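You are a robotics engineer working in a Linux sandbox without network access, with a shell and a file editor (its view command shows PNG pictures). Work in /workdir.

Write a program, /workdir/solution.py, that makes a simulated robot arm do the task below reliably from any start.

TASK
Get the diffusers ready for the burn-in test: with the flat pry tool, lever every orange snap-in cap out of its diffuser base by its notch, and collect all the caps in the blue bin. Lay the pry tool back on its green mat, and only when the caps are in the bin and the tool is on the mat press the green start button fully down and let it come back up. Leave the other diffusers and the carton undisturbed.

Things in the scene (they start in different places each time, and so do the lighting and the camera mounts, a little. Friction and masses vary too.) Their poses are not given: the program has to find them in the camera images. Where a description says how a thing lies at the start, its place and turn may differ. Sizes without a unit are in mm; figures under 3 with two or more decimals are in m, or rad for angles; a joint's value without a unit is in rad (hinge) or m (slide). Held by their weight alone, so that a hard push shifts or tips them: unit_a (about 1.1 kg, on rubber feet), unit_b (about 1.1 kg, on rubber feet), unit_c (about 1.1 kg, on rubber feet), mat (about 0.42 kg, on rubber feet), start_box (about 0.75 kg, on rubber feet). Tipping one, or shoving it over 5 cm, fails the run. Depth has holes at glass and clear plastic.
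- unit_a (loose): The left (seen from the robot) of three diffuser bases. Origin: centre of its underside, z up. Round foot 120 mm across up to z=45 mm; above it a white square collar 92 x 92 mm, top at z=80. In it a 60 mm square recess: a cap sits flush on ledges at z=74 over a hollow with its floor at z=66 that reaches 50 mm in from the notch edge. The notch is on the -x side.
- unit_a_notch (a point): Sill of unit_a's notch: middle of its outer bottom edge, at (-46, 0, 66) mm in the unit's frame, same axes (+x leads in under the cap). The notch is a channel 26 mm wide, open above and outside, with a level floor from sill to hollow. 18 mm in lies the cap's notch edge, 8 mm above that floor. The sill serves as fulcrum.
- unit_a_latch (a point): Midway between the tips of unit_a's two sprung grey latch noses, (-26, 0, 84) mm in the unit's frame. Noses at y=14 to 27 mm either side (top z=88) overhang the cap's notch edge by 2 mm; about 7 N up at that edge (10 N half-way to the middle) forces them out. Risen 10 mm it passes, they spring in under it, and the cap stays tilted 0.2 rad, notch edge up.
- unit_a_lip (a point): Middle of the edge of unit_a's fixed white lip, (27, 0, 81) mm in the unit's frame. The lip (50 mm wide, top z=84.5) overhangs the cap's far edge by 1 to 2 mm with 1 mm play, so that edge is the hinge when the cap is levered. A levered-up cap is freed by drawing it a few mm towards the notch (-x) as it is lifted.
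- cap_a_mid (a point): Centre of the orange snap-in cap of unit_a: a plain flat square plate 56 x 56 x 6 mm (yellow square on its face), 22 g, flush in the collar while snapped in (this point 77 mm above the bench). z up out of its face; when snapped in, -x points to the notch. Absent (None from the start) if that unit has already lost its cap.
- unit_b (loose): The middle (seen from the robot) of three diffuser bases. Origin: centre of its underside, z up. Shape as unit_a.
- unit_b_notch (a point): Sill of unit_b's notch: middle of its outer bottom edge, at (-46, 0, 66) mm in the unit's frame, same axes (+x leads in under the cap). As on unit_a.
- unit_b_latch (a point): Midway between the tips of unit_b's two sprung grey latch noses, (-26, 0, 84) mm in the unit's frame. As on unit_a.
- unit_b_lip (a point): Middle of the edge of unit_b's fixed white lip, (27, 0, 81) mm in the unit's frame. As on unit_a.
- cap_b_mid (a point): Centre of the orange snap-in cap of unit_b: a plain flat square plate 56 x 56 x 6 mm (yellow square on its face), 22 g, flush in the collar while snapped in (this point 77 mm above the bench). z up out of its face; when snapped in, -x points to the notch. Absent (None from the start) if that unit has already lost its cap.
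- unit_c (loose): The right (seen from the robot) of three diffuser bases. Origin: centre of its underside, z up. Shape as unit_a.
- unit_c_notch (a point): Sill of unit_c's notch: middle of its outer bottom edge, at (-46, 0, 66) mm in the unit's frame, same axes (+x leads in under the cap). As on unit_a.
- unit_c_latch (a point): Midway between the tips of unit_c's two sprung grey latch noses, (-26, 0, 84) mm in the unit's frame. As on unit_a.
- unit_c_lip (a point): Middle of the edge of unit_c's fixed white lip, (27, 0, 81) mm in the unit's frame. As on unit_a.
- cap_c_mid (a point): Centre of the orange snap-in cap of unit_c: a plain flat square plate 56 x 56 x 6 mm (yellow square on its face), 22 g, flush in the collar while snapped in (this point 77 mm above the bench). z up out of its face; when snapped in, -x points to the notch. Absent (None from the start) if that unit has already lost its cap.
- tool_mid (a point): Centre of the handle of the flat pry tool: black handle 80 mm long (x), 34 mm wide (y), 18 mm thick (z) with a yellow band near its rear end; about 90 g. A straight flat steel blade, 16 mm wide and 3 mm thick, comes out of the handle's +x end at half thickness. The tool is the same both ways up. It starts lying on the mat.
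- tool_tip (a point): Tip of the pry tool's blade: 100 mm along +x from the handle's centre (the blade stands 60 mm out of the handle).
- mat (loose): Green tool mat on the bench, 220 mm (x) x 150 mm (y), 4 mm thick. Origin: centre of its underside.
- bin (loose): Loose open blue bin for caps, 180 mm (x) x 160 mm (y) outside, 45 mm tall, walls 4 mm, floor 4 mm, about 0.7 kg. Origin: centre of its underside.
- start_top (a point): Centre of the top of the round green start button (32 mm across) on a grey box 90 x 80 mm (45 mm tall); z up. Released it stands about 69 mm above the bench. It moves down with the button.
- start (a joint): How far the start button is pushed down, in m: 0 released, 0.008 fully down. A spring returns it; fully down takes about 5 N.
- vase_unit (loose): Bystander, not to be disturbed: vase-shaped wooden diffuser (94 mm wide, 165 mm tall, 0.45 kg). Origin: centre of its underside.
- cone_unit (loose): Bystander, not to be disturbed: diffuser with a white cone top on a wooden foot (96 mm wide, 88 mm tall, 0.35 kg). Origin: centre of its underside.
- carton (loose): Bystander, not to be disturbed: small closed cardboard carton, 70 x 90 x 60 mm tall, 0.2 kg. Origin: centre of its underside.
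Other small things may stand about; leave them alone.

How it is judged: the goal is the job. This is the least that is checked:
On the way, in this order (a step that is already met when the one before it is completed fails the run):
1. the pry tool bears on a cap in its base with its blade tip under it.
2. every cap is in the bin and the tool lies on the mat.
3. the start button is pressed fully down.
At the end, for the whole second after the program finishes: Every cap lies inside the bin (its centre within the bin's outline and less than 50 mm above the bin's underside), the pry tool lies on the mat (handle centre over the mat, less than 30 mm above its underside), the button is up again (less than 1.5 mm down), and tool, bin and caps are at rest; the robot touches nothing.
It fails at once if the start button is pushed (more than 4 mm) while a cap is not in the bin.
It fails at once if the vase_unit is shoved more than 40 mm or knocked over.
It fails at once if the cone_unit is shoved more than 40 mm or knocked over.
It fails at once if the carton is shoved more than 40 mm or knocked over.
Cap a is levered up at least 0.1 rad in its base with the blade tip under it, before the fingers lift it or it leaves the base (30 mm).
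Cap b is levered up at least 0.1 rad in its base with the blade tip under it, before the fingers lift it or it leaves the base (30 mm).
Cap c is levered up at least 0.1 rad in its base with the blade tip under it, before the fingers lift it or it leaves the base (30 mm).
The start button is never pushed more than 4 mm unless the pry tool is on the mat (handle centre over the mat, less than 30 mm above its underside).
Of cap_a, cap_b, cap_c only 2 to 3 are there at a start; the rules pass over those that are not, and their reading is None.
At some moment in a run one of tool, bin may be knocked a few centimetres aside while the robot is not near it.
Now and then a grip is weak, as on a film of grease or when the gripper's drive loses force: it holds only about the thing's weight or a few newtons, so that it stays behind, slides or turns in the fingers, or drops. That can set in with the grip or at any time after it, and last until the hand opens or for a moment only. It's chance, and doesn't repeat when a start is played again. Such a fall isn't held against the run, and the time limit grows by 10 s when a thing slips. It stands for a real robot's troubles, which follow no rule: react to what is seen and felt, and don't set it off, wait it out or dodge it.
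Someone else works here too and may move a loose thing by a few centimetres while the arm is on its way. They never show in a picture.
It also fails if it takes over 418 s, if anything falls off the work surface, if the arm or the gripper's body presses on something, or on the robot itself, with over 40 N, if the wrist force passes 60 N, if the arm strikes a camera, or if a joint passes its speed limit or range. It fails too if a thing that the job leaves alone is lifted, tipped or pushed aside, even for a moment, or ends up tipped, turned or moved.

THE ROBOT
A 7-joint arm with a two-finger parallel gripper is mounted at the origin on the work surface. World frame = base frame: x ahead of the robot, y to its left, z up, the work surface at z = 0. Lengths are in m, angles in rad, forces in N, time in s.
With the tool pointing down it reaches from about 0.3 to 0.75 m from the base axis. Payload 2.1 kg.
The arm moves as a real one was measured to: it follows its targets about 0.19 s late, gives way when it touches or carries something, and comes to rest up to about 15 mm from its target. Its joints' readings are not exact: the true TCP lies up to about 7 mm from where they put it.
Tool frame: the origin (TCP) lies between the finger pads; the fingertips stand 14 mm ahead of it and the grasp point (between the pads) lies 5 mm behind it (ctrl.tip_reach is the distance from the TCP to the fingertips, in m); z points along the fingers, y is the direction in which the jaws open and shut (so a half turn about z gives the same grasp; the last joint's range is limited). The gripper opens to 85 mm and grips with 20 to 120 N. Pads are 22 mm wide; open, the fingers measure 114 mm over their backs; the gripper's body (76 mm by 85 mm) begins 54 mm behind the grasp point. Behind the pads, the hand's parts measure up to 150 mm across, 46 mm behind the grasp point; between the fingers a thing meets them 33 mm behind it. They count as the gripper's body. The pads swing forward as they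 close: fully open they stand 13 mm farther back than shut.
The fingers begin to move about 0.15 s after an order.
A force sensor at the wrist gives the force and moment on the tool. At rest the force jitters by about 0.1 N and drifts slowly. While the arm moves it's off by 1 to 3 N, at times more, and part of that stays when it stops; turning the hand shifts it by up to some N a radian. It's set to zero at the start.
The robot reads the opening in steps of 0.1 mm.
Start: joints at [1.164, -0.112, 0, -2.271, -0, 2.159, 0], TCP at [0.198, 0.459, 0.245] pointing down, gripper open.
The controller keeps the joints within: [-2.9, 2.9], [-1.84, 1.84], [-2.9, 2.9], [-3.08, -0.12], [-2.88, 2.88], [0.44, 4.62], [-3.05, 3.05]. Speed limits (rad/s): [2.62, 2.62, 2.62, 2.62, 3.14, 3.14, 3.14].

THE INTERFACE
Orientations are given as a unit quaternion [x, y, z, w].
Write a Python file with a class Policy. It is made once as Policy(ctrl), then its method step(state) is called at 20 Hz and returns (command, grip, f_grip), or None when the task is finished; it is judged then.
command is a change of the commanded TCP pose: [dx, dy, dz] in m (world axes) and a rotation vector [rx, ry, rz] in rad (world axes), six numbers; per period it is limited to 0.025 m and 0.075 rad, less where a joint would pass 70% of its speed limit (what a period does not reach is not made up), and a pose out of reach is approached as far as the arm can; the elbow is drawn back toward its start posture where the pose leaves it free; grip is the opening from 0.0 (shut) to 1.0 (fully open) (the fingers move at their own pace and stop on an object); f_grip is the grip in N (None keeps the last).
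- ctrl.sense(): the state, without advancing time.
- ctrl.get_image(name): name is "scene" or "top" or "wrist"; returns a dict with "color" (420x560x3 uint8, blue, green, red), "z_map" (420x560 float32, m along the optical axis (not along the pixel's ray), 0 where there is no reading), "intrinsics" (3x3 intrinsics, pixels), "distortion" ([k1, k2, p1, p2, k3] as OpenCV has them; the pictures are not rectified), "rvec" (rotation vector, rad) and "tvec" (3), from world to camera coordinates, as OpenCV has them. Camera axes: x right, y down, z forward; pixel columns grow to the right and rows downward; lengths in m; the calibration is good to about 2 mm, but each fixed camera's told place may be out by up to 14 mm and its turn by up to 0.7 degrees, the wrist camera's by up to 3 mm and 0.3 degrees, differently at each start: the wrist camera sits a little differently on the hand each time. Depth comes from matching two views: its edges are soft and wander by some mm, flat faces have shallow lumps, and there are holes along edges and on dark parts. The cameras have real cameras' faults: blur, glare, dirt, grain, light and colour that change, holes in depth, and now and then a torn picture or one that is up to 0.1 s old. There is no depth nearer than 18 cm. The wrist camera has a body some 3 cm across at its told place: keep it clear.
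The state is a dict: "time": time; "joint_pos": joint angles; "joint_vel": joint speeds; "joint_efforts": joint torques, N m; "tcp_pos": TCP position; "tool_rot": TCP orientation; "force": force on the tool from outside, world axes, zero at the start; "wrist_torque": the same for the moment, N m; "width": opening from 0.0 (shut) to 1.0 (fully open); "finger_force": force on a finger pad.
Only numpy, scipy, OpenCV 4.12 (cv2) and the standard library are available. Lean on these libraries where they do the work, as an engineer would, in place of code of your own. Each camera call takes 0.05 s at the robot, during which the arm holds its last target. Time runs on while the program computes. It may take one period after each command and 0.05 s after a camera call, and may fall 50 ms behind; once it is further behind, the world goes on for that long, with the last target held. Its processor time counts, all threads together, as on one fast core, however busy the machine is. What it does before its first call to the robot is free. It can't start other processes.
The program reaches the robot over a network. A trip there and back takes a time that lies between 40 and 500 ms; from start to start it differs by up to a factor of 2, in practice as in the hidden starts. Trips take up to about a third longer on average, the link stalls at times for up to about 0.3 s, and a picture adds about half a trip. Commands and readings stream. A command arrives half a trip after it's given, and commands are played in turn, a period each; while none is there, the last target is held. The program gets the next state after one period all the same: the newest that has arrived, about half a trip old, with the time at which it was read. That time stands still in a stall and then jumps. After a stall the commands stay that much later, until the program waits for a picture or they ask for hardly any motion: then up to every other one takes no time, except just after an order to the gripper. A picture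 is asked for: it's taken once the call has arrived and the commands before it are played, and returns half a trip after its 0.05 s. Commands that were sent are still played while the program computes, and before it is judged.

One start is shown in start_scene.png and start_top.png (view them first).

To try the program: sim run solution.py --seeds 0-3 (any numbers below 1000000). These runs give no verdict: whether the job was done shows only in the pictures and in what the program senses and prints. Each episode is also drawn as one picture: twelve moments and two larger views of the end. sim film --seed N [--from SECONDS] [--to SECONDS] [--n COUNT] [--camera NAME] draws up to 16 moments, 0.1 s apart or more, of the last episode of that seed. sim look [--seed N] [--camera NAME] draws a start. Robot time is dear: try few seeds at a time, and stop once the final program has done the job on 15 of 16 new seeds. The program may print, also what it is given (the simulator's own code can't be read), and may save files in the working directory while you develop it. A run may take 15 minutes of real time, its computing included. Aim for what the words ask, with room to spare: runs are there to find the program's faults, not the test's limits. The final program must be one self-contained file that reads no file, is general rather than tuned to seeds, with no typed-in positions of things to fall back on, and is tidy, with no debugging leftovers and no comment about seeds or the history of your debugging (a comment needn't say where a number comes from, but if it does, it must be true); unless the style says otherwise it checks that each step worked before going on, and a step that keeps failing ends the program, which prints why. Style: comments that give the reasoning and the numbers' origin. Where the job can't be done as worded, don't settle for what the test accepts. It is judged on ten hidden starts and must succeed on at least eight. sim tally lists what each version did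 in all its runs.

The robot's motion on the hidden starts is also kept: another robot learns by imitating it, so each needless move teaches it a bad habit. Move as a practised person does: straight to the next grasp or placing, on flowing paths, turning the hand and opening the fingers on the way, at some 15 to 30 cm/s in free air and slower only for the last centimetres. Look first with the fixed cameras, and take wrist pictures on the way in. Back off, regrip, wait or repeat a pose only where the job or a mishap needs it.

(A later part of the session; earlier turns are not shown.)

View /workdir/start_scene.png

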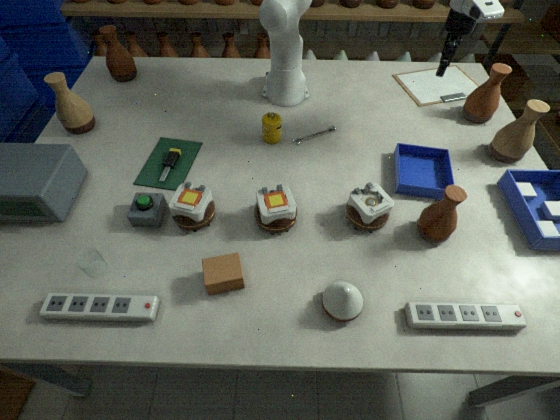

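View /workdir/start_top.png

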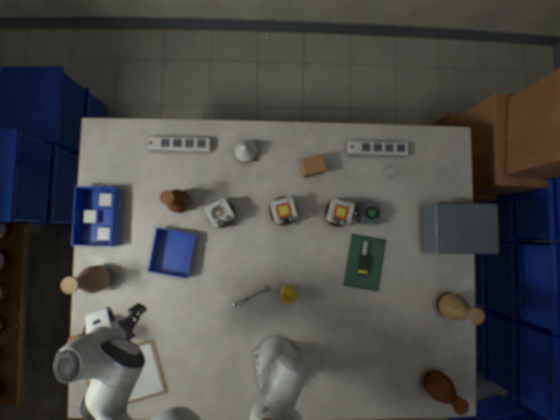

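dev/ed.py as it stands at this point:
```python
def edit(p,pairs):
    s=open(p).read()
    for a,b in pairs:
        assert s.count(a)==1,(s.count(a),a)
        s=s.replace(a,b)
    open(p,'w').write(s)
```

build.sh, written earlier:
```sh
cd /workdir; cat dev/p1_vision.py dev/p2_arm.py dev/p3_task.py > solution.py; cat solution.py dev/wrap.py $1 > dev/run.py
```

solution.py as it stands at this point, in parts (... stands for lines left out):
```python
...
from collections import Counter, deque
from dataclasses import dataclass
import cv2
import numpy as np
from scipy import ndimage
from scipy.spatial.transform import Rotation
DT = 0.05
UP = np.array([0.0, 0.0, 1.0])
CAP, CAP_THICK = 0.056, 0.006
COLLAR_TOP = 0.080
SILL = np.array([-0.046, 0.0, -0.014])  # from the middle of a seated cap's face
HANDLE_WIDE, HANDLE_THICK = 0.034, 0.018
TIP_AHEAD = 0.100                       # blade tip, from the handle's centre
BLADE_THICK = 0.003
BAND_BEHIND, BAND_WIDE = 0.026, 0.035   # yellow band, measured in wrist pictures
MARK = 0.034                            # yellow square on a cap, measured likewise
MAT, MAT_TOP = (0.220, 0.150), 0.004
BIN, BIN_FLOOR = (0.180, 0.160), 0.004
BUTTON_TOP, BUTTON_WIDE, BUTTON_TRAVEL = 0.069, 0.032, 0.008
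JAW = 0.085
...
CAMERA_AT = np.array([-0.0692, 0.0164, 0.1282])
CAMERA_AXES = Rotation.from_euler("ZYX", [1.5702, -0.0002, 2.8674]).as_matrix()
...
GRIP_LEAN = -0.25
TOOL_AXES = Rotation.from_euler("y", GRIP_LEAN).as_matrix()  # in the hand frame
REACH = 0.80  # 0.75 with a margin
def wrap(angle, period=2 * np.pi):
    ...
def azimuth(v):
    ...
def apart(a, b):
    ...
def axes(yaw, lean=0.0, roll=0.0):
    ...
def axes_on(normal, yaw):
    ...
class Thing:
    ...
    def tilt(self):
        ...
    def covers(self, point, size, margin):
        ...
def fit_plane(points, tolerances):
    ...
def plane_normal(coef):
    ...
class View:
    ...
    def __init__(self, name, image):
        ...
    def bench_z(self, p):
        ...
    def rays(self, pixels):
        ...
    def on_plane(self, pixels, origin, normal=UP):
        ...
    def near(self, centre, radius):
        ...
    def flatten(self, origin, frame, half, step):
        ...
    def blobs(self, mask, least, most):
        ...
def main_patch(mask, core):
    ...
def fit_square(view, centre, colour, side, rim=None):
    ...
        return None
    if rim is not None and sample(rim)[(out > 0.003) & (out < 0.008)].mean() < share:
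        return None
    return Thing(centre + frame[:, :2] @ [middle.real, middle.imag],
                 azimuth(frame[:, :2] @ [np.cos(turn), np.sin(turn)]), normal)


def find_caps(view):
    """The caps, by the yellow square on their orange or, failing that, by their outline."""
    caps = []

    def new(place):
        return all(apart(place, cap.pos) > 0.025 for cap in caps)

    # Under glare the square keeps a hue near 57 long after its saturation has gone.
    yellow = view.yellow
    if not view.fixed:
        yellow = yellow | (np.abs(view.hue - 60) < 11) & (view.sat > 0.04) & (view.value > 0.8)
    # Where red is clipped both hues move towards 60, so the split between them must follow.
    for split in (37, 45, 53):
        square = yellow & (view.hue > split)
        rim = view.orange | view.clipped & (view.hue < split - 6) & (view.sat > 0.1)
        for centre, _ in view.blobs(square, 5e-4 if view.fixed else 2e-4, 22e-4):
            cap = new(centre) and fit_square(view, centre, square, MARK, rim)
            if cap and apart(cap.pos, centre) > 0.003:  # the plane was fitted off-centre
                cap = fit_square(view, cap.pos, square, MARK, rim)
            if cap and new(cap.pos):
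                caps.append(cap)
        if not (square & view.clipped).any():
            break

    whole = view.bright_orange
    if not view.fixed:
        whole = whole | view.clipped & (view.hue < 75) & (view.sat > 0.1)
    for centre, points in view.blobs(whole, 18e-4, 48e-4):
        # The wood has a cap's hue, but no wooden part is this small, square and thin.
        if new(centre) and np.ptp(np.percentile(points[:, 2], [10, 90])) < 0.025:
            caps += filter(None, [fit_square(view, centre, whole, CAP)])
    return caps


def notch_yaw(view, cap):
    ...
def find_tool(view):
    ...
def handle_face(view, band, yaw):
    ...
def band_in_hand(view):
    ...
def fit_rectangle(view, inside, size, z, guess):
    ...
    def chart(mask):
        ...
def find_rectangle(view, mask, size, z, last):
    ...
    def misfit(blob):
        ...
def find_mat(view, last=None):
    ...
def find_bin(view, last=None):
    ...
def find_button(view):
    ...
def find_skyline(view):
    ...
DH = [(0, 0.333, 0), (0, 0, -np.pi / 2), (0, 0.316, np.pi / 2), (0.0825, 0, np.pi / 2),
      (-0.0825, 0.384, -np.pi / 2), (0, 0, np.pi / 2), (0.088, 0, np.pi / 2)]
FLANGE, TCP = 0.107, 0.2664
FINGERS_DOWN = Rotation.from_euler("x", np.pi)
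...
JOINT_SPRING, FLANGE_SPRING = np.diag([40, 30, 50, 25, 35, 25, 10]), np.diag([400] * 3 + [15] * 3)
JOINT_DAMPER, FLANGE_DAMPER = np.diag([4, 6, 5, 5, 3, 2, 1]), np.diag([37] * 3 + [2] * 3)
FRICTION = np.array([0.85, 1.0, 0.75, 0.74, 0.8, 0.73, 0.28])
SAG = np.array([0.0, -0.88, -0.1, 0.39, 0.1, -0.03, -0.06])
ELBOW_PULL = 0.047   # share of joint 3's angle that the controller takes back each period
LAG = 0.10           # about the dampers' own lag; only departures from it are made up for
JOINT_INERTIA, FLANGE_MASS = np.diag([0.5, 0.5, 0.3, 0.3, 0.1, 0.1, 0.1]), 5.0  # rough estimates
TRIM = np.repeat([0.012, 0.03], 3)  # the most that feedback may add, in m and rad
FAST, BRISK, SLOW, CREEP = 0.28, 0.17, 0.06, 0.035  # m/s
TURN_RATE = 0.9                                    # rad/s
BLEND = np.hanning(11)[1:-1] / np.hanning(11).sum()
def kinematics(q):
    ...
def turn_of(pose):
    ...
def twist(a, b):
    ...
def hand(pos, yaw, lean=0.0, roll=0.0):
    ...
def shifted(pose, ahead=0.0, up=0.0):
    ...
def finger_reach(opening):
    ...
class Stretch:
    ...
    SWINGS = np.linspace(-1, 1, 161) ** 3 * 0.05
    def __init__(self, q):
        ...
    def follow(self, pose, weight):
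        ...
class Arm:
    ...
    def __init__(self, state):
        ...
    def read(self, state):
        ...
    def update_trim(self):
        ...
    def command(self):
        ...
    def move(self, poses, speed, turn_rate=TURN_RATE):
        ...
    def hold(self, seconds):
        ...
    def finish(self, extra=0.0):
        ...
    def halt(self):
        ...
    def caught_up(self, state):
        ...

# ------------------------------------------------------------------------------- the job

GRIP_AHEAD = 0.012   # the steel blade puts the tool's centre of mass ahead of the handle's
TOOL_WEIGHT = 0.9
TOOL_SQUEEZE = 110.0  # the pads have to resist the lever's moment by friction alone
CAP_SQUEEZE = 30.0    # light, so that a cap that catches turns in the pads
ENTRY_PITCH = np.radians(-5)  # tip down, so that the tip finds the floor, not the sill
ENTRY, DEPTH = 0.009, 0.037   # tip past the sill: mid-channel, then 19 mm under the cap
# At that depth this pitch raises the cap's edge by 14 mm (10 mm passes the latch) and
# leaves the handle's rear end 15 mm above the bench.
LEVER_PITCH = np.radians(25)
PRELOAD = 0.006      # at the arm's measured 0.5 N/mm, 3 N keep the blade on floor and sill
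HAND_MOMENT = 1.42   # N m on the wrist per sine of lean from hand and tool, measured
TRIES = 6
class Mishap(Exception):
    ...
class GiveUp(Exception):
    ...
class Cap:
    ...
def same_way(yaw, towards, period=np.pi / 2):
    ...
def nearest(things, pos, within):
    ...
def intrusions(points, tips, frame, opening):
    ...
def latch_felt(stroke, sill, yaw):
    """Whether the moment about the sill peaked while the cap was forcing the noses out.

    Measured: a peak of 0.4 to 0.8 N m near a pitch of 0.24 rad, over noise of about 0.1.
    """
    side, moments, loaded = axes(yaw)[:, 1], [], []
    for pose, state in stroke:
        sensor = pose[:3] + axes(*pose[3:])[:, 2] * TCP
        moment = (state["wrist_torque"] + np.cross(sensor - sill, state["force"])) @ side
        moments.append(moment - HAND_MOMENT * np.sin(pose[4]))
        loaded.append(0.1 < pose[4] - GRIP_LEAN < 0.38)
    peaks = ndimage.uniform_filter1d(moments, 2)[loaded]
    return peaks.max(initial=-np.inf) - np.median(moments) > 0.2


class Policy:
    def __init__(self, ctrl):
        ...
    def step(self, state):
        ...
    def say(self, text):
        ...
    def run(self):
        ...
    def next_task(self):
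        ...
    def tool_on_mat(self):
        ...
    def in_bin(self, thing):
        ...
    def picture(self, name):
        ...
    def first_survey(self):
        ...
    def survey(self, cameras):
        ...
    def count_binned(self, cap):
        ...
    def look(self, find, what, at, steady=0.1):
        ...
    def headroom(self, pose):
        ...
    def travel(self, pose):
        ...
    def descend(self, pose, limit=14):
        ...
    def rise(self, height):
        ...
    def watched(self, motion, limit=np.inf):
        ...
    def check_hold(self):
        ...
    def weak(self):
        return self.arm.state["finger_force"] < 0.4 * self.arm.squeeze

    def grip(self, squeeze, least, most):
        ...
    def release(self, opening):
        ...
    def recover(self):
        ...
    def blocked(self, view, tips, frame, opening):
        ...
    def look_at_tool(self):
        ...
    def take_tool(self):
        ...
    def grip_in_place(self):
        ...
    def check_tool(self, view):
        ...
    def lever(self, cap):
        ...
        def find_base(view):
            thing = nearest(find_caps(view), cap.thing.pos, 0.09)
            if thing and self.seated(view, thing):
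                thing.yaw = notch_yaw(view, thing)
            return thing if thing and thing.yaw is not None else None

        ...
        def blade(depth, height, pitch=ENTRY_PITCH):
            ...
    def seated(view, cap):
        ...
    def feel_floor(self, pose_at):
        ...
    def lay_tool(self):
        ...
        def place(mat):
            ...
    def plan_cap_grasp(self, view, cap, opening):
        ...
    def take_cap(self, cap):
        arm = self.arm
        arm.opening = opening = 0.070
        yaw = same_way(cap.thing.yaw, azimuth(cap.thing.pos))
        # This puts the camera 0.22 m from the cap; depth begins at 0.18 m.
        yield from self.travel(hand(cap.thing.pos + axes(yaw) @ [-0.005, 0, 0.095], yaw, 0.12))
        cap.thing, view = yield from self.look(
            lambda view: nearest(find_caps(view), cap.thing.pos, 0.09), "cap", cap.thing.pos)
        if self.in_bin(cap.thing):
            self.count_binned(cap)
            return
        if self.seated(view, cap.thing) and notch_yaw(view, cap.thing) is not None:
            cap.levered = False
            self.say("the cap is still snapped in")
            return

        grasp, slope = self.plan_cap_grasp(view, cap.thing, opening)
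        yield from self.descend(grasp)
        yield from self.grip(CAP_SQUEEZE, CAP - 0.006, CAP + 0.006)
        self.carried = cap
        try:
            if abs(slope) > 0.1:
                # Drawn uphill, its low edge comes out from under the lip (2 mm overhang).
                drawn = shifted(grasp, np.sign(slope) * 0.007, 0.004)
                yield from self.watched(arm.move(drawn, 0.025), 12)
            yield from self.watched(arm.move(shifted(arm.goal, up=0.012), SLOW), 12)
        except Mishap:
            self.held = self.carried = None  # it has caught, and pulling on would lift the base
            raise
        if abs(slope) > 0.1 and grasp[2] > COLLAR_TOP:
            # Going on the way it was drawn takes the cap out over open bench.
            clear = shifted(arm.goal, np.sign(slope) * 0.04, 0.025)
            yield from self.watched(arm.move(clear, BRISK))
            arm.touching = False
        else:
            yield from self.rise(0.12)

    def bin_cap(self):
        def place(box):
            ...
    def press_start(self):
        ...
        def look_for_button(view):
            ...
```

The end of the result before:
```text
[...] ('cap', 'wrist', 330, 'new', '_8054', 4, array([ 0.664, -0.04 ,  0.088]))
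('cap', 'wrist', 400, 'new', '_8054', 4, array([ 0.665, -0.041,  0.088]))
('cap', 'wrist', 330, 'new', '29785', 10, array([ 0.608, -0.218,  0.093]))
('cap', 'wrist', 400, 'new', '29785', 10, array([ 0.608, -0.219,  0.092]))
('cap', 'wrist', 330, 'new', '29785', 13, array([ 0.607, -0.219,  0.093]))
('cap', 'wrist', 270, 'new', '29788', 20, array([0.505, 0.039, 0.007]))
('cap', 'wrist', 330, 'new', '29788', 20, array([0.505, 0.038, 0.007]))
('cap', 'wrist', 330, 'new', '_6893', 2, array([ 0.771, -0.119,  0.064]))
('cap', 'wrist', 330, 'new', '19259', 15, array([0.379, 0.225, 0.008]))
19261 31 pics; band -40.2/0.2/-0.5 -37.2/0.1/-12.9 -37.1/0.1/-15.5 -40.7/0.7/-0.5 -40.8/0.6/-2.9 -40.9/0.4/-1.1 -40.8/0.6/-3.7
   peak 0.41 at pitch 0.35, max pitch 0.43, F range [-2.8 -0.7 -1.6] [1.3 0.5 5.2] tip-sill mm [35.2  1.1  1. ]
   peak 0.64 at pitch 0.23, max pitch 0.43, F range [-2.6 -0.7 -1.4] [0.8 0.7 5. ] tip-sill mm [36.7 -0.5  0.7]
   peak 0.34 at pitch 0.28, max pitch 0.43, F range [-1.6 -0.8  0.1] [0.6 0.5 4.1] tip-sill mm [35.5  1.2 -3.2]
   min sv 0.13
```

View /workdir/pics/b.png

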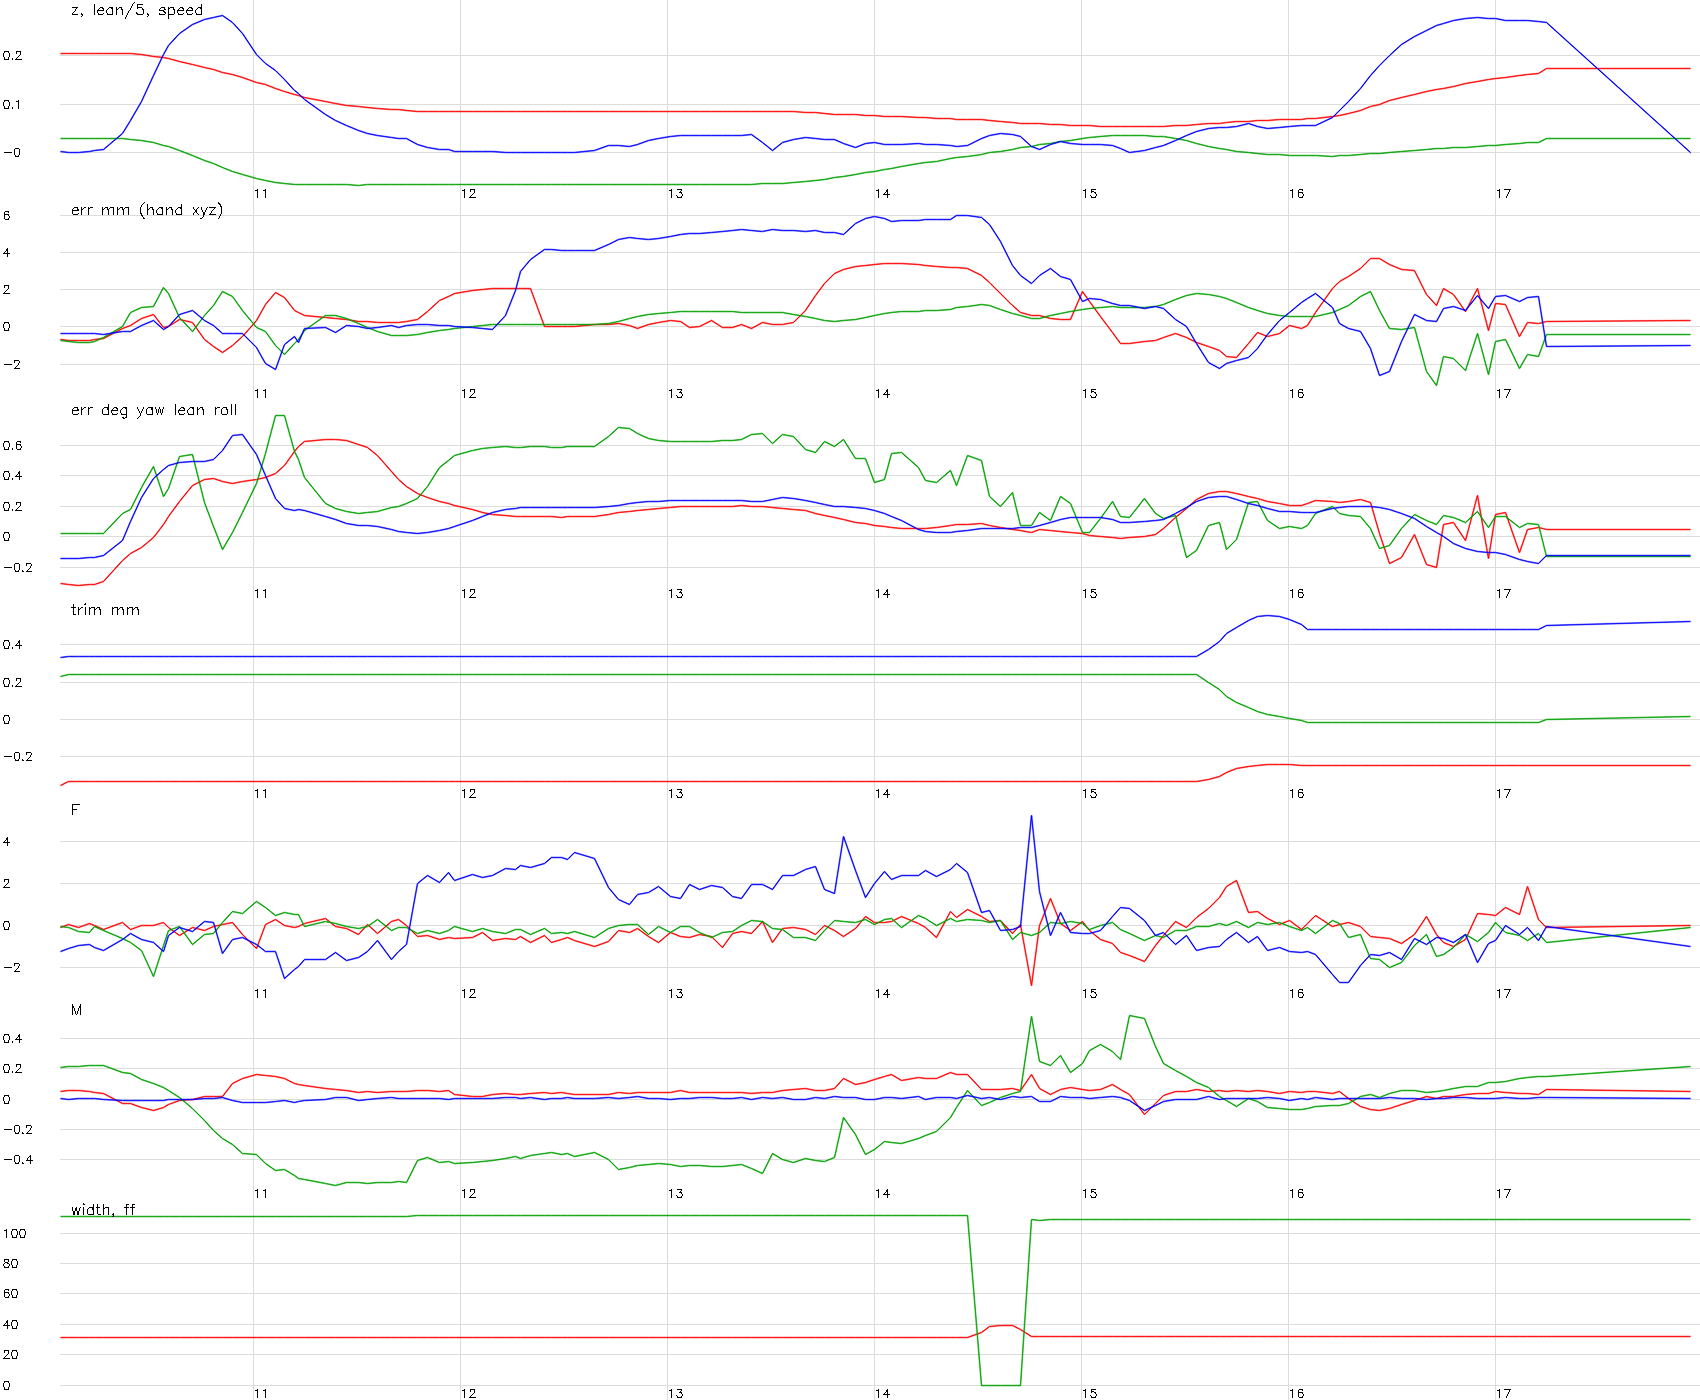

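```bash
cd /workdir && python3 - <<'E'
import sys; sys.path.insert(0,'dev')
from ed import edit
edit('dev/p1_vision.py',[
('''def find_caps(view):
    """The caps, by the yellow square on their orange or, failing that, by their outline."""
''','''def find_caps(view, lenient=False):
    """The caps, by the yellow square on their orange or, failing that, by their outline.

    Lenient accepts an overexposed outline. A corner of the carton can pass for that, so it is
    only for a place where a cap is expected.
    """
'''),
('''    whole = view.bright_orange
    if not view.fixed:
''','''    whole = view.bright_orange
    if lenient:
'''),
])
edit('dev/p3_task.py',[
("thing = nearest(find_caps(view), cap.thing.pos, 0.09)","thing = nearest(find_caps(view, lenient=True), cap.thing.pos, 0.09)"),
('''            lambda view: nearest(find_caps(view), cap.thing.pos, 0.09), "cap", cap.thing.pos)
''','''            lambda view: nearest(find_caps(view, lenient=True), cap.thing.pos, 0.09),
            "cap", cap.thing.pos)
'''),
('''    for pose, state in stroke:
''','''    for pose, state in stroke:
        if pose[4] - GRIP_LEAN > 0.1 and state["finger_force"] < WEAK * TOOL_SQUEEZE:
            return False  # a grip that fails and catches again gives a peak too
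'''),
('''< 0.4 * self.arm.squeeze''','''< WEAK * self.arm.squeeze'''),
('''ENTRY_PITCH = np''','''WEAK = 0.4            # a grip with less than this share of the force ordered has failed
ENTRY_PITCH = np'''),
])
E
sh dev/build.sh; python3 -m pyflakes solution.py;  awk 'length>100{print FNR": "$0}' solution.py; sim run dev/run.py --seeds 24-27
```

```text
seed 24: ran (62.03 s, 0.31 s of it while the program computed)
  peaks (forces smoothed over 0.04 s; joint_speed as a share of its limit): {'wrist_N': 15.75, 'joint_speed': 0.3}; upsets: ['bin was moved 35 mm at 8.4 s', 'tool knocked at 29.8 s']
  printed:
      0.8 s: 2 caps to do
      5.7 s: the tool is in hand
     15.0 s: a cap is levered up
     22.0 s: a cap is levered up
     26.2 s: the tool is on the mat
     35.0 s: cap 1 is in the bin
     43.2 s: cap 2 is in the bin
     47.3 s: not everything is in its place yet
     52.1 s: the tool is in hand
     55.0 s: the tool is on the mat
     60.6 s: done: the button took 15 N at 5 mm and is up again
    /workdir/data/r_225380_29531.pkl
seed 25: ran (53.83 s, 0.34 s of it while the program computed)
  peaks (forces smoothed over 0.04 s; joint_speed as a share of its limit): {'wrist_N': 13.35, 'joint_speed': 0.32}
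  printed:
      0.9 s: 2 caps to do
      7.5 s: the tool is in hand
     15.8 s: a cap is levered up
     23.5 s: a cap is levered up
     28.0 s: the tool is on the mat
     36.9 s: cap 1 is in the bin
     46.1 s: cap 2 is in the bin
     52.3 s: done: the button took 12 N at 9 mm and is up again
    /workdir/data/r_225371_29533.pkl
seed 26: ran (50.08 s, 0.32 s of it while the program computed)
  peaks (forces smoothed over 0.04 s; joint_speed as a share of its limit): {'wrist_N': 14.36, 'joint_speed': 0.37}
  printed:
      0.7 s: 2 caps to do
      6.9 s: the tool is in hand
     14.7 s: a cap is levered up
     21.9 s: a cap is levered up
     26.2 s: the tool is on the mat
     35.3 s: cap 1 is in the bin
     43.0 s: cap 2 is in the bin
     48.6 s: done: the button took 13 N at 8 mm and is up again
    /workdir/data/r_225367_29536.pkl
seed 27: ran (52.87 s, 0.33 s of it while the program computed)
  peaks (forces smoothed over 0.04 s; joint_speed as a share of its limit): {'wrist_N': 17.36, 'joint_speed': 0.35}; upsets: ['bin was moved 32 mm at 8.5 s']
  printed:
      0.8 s: 2 caps to do
      5.4 s: the tool is in hand
     14.8 s: a cap is levered up
     22.8 s: a cap is levered up
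     26.3 s: the tool is on the mat
     35.2 s: cap 1 is in the bin
     43.7 s: cap 2 is in the bin
     51.4 s: done: the button took 17 N at 6 mm and is up again
    /workdir/data/r_225371_29539.pkl
seed 24 drawn, picture: /workdir/pics/film_41_24.png
seed 25 drawn, picture: /workdir/pics/film_41_25.png
seed 26 drawn, picture: /workdir/pics/film_41_26.png
seed 27 drawn, picture: /workdir/pics/film_41_27.png
4 run
```

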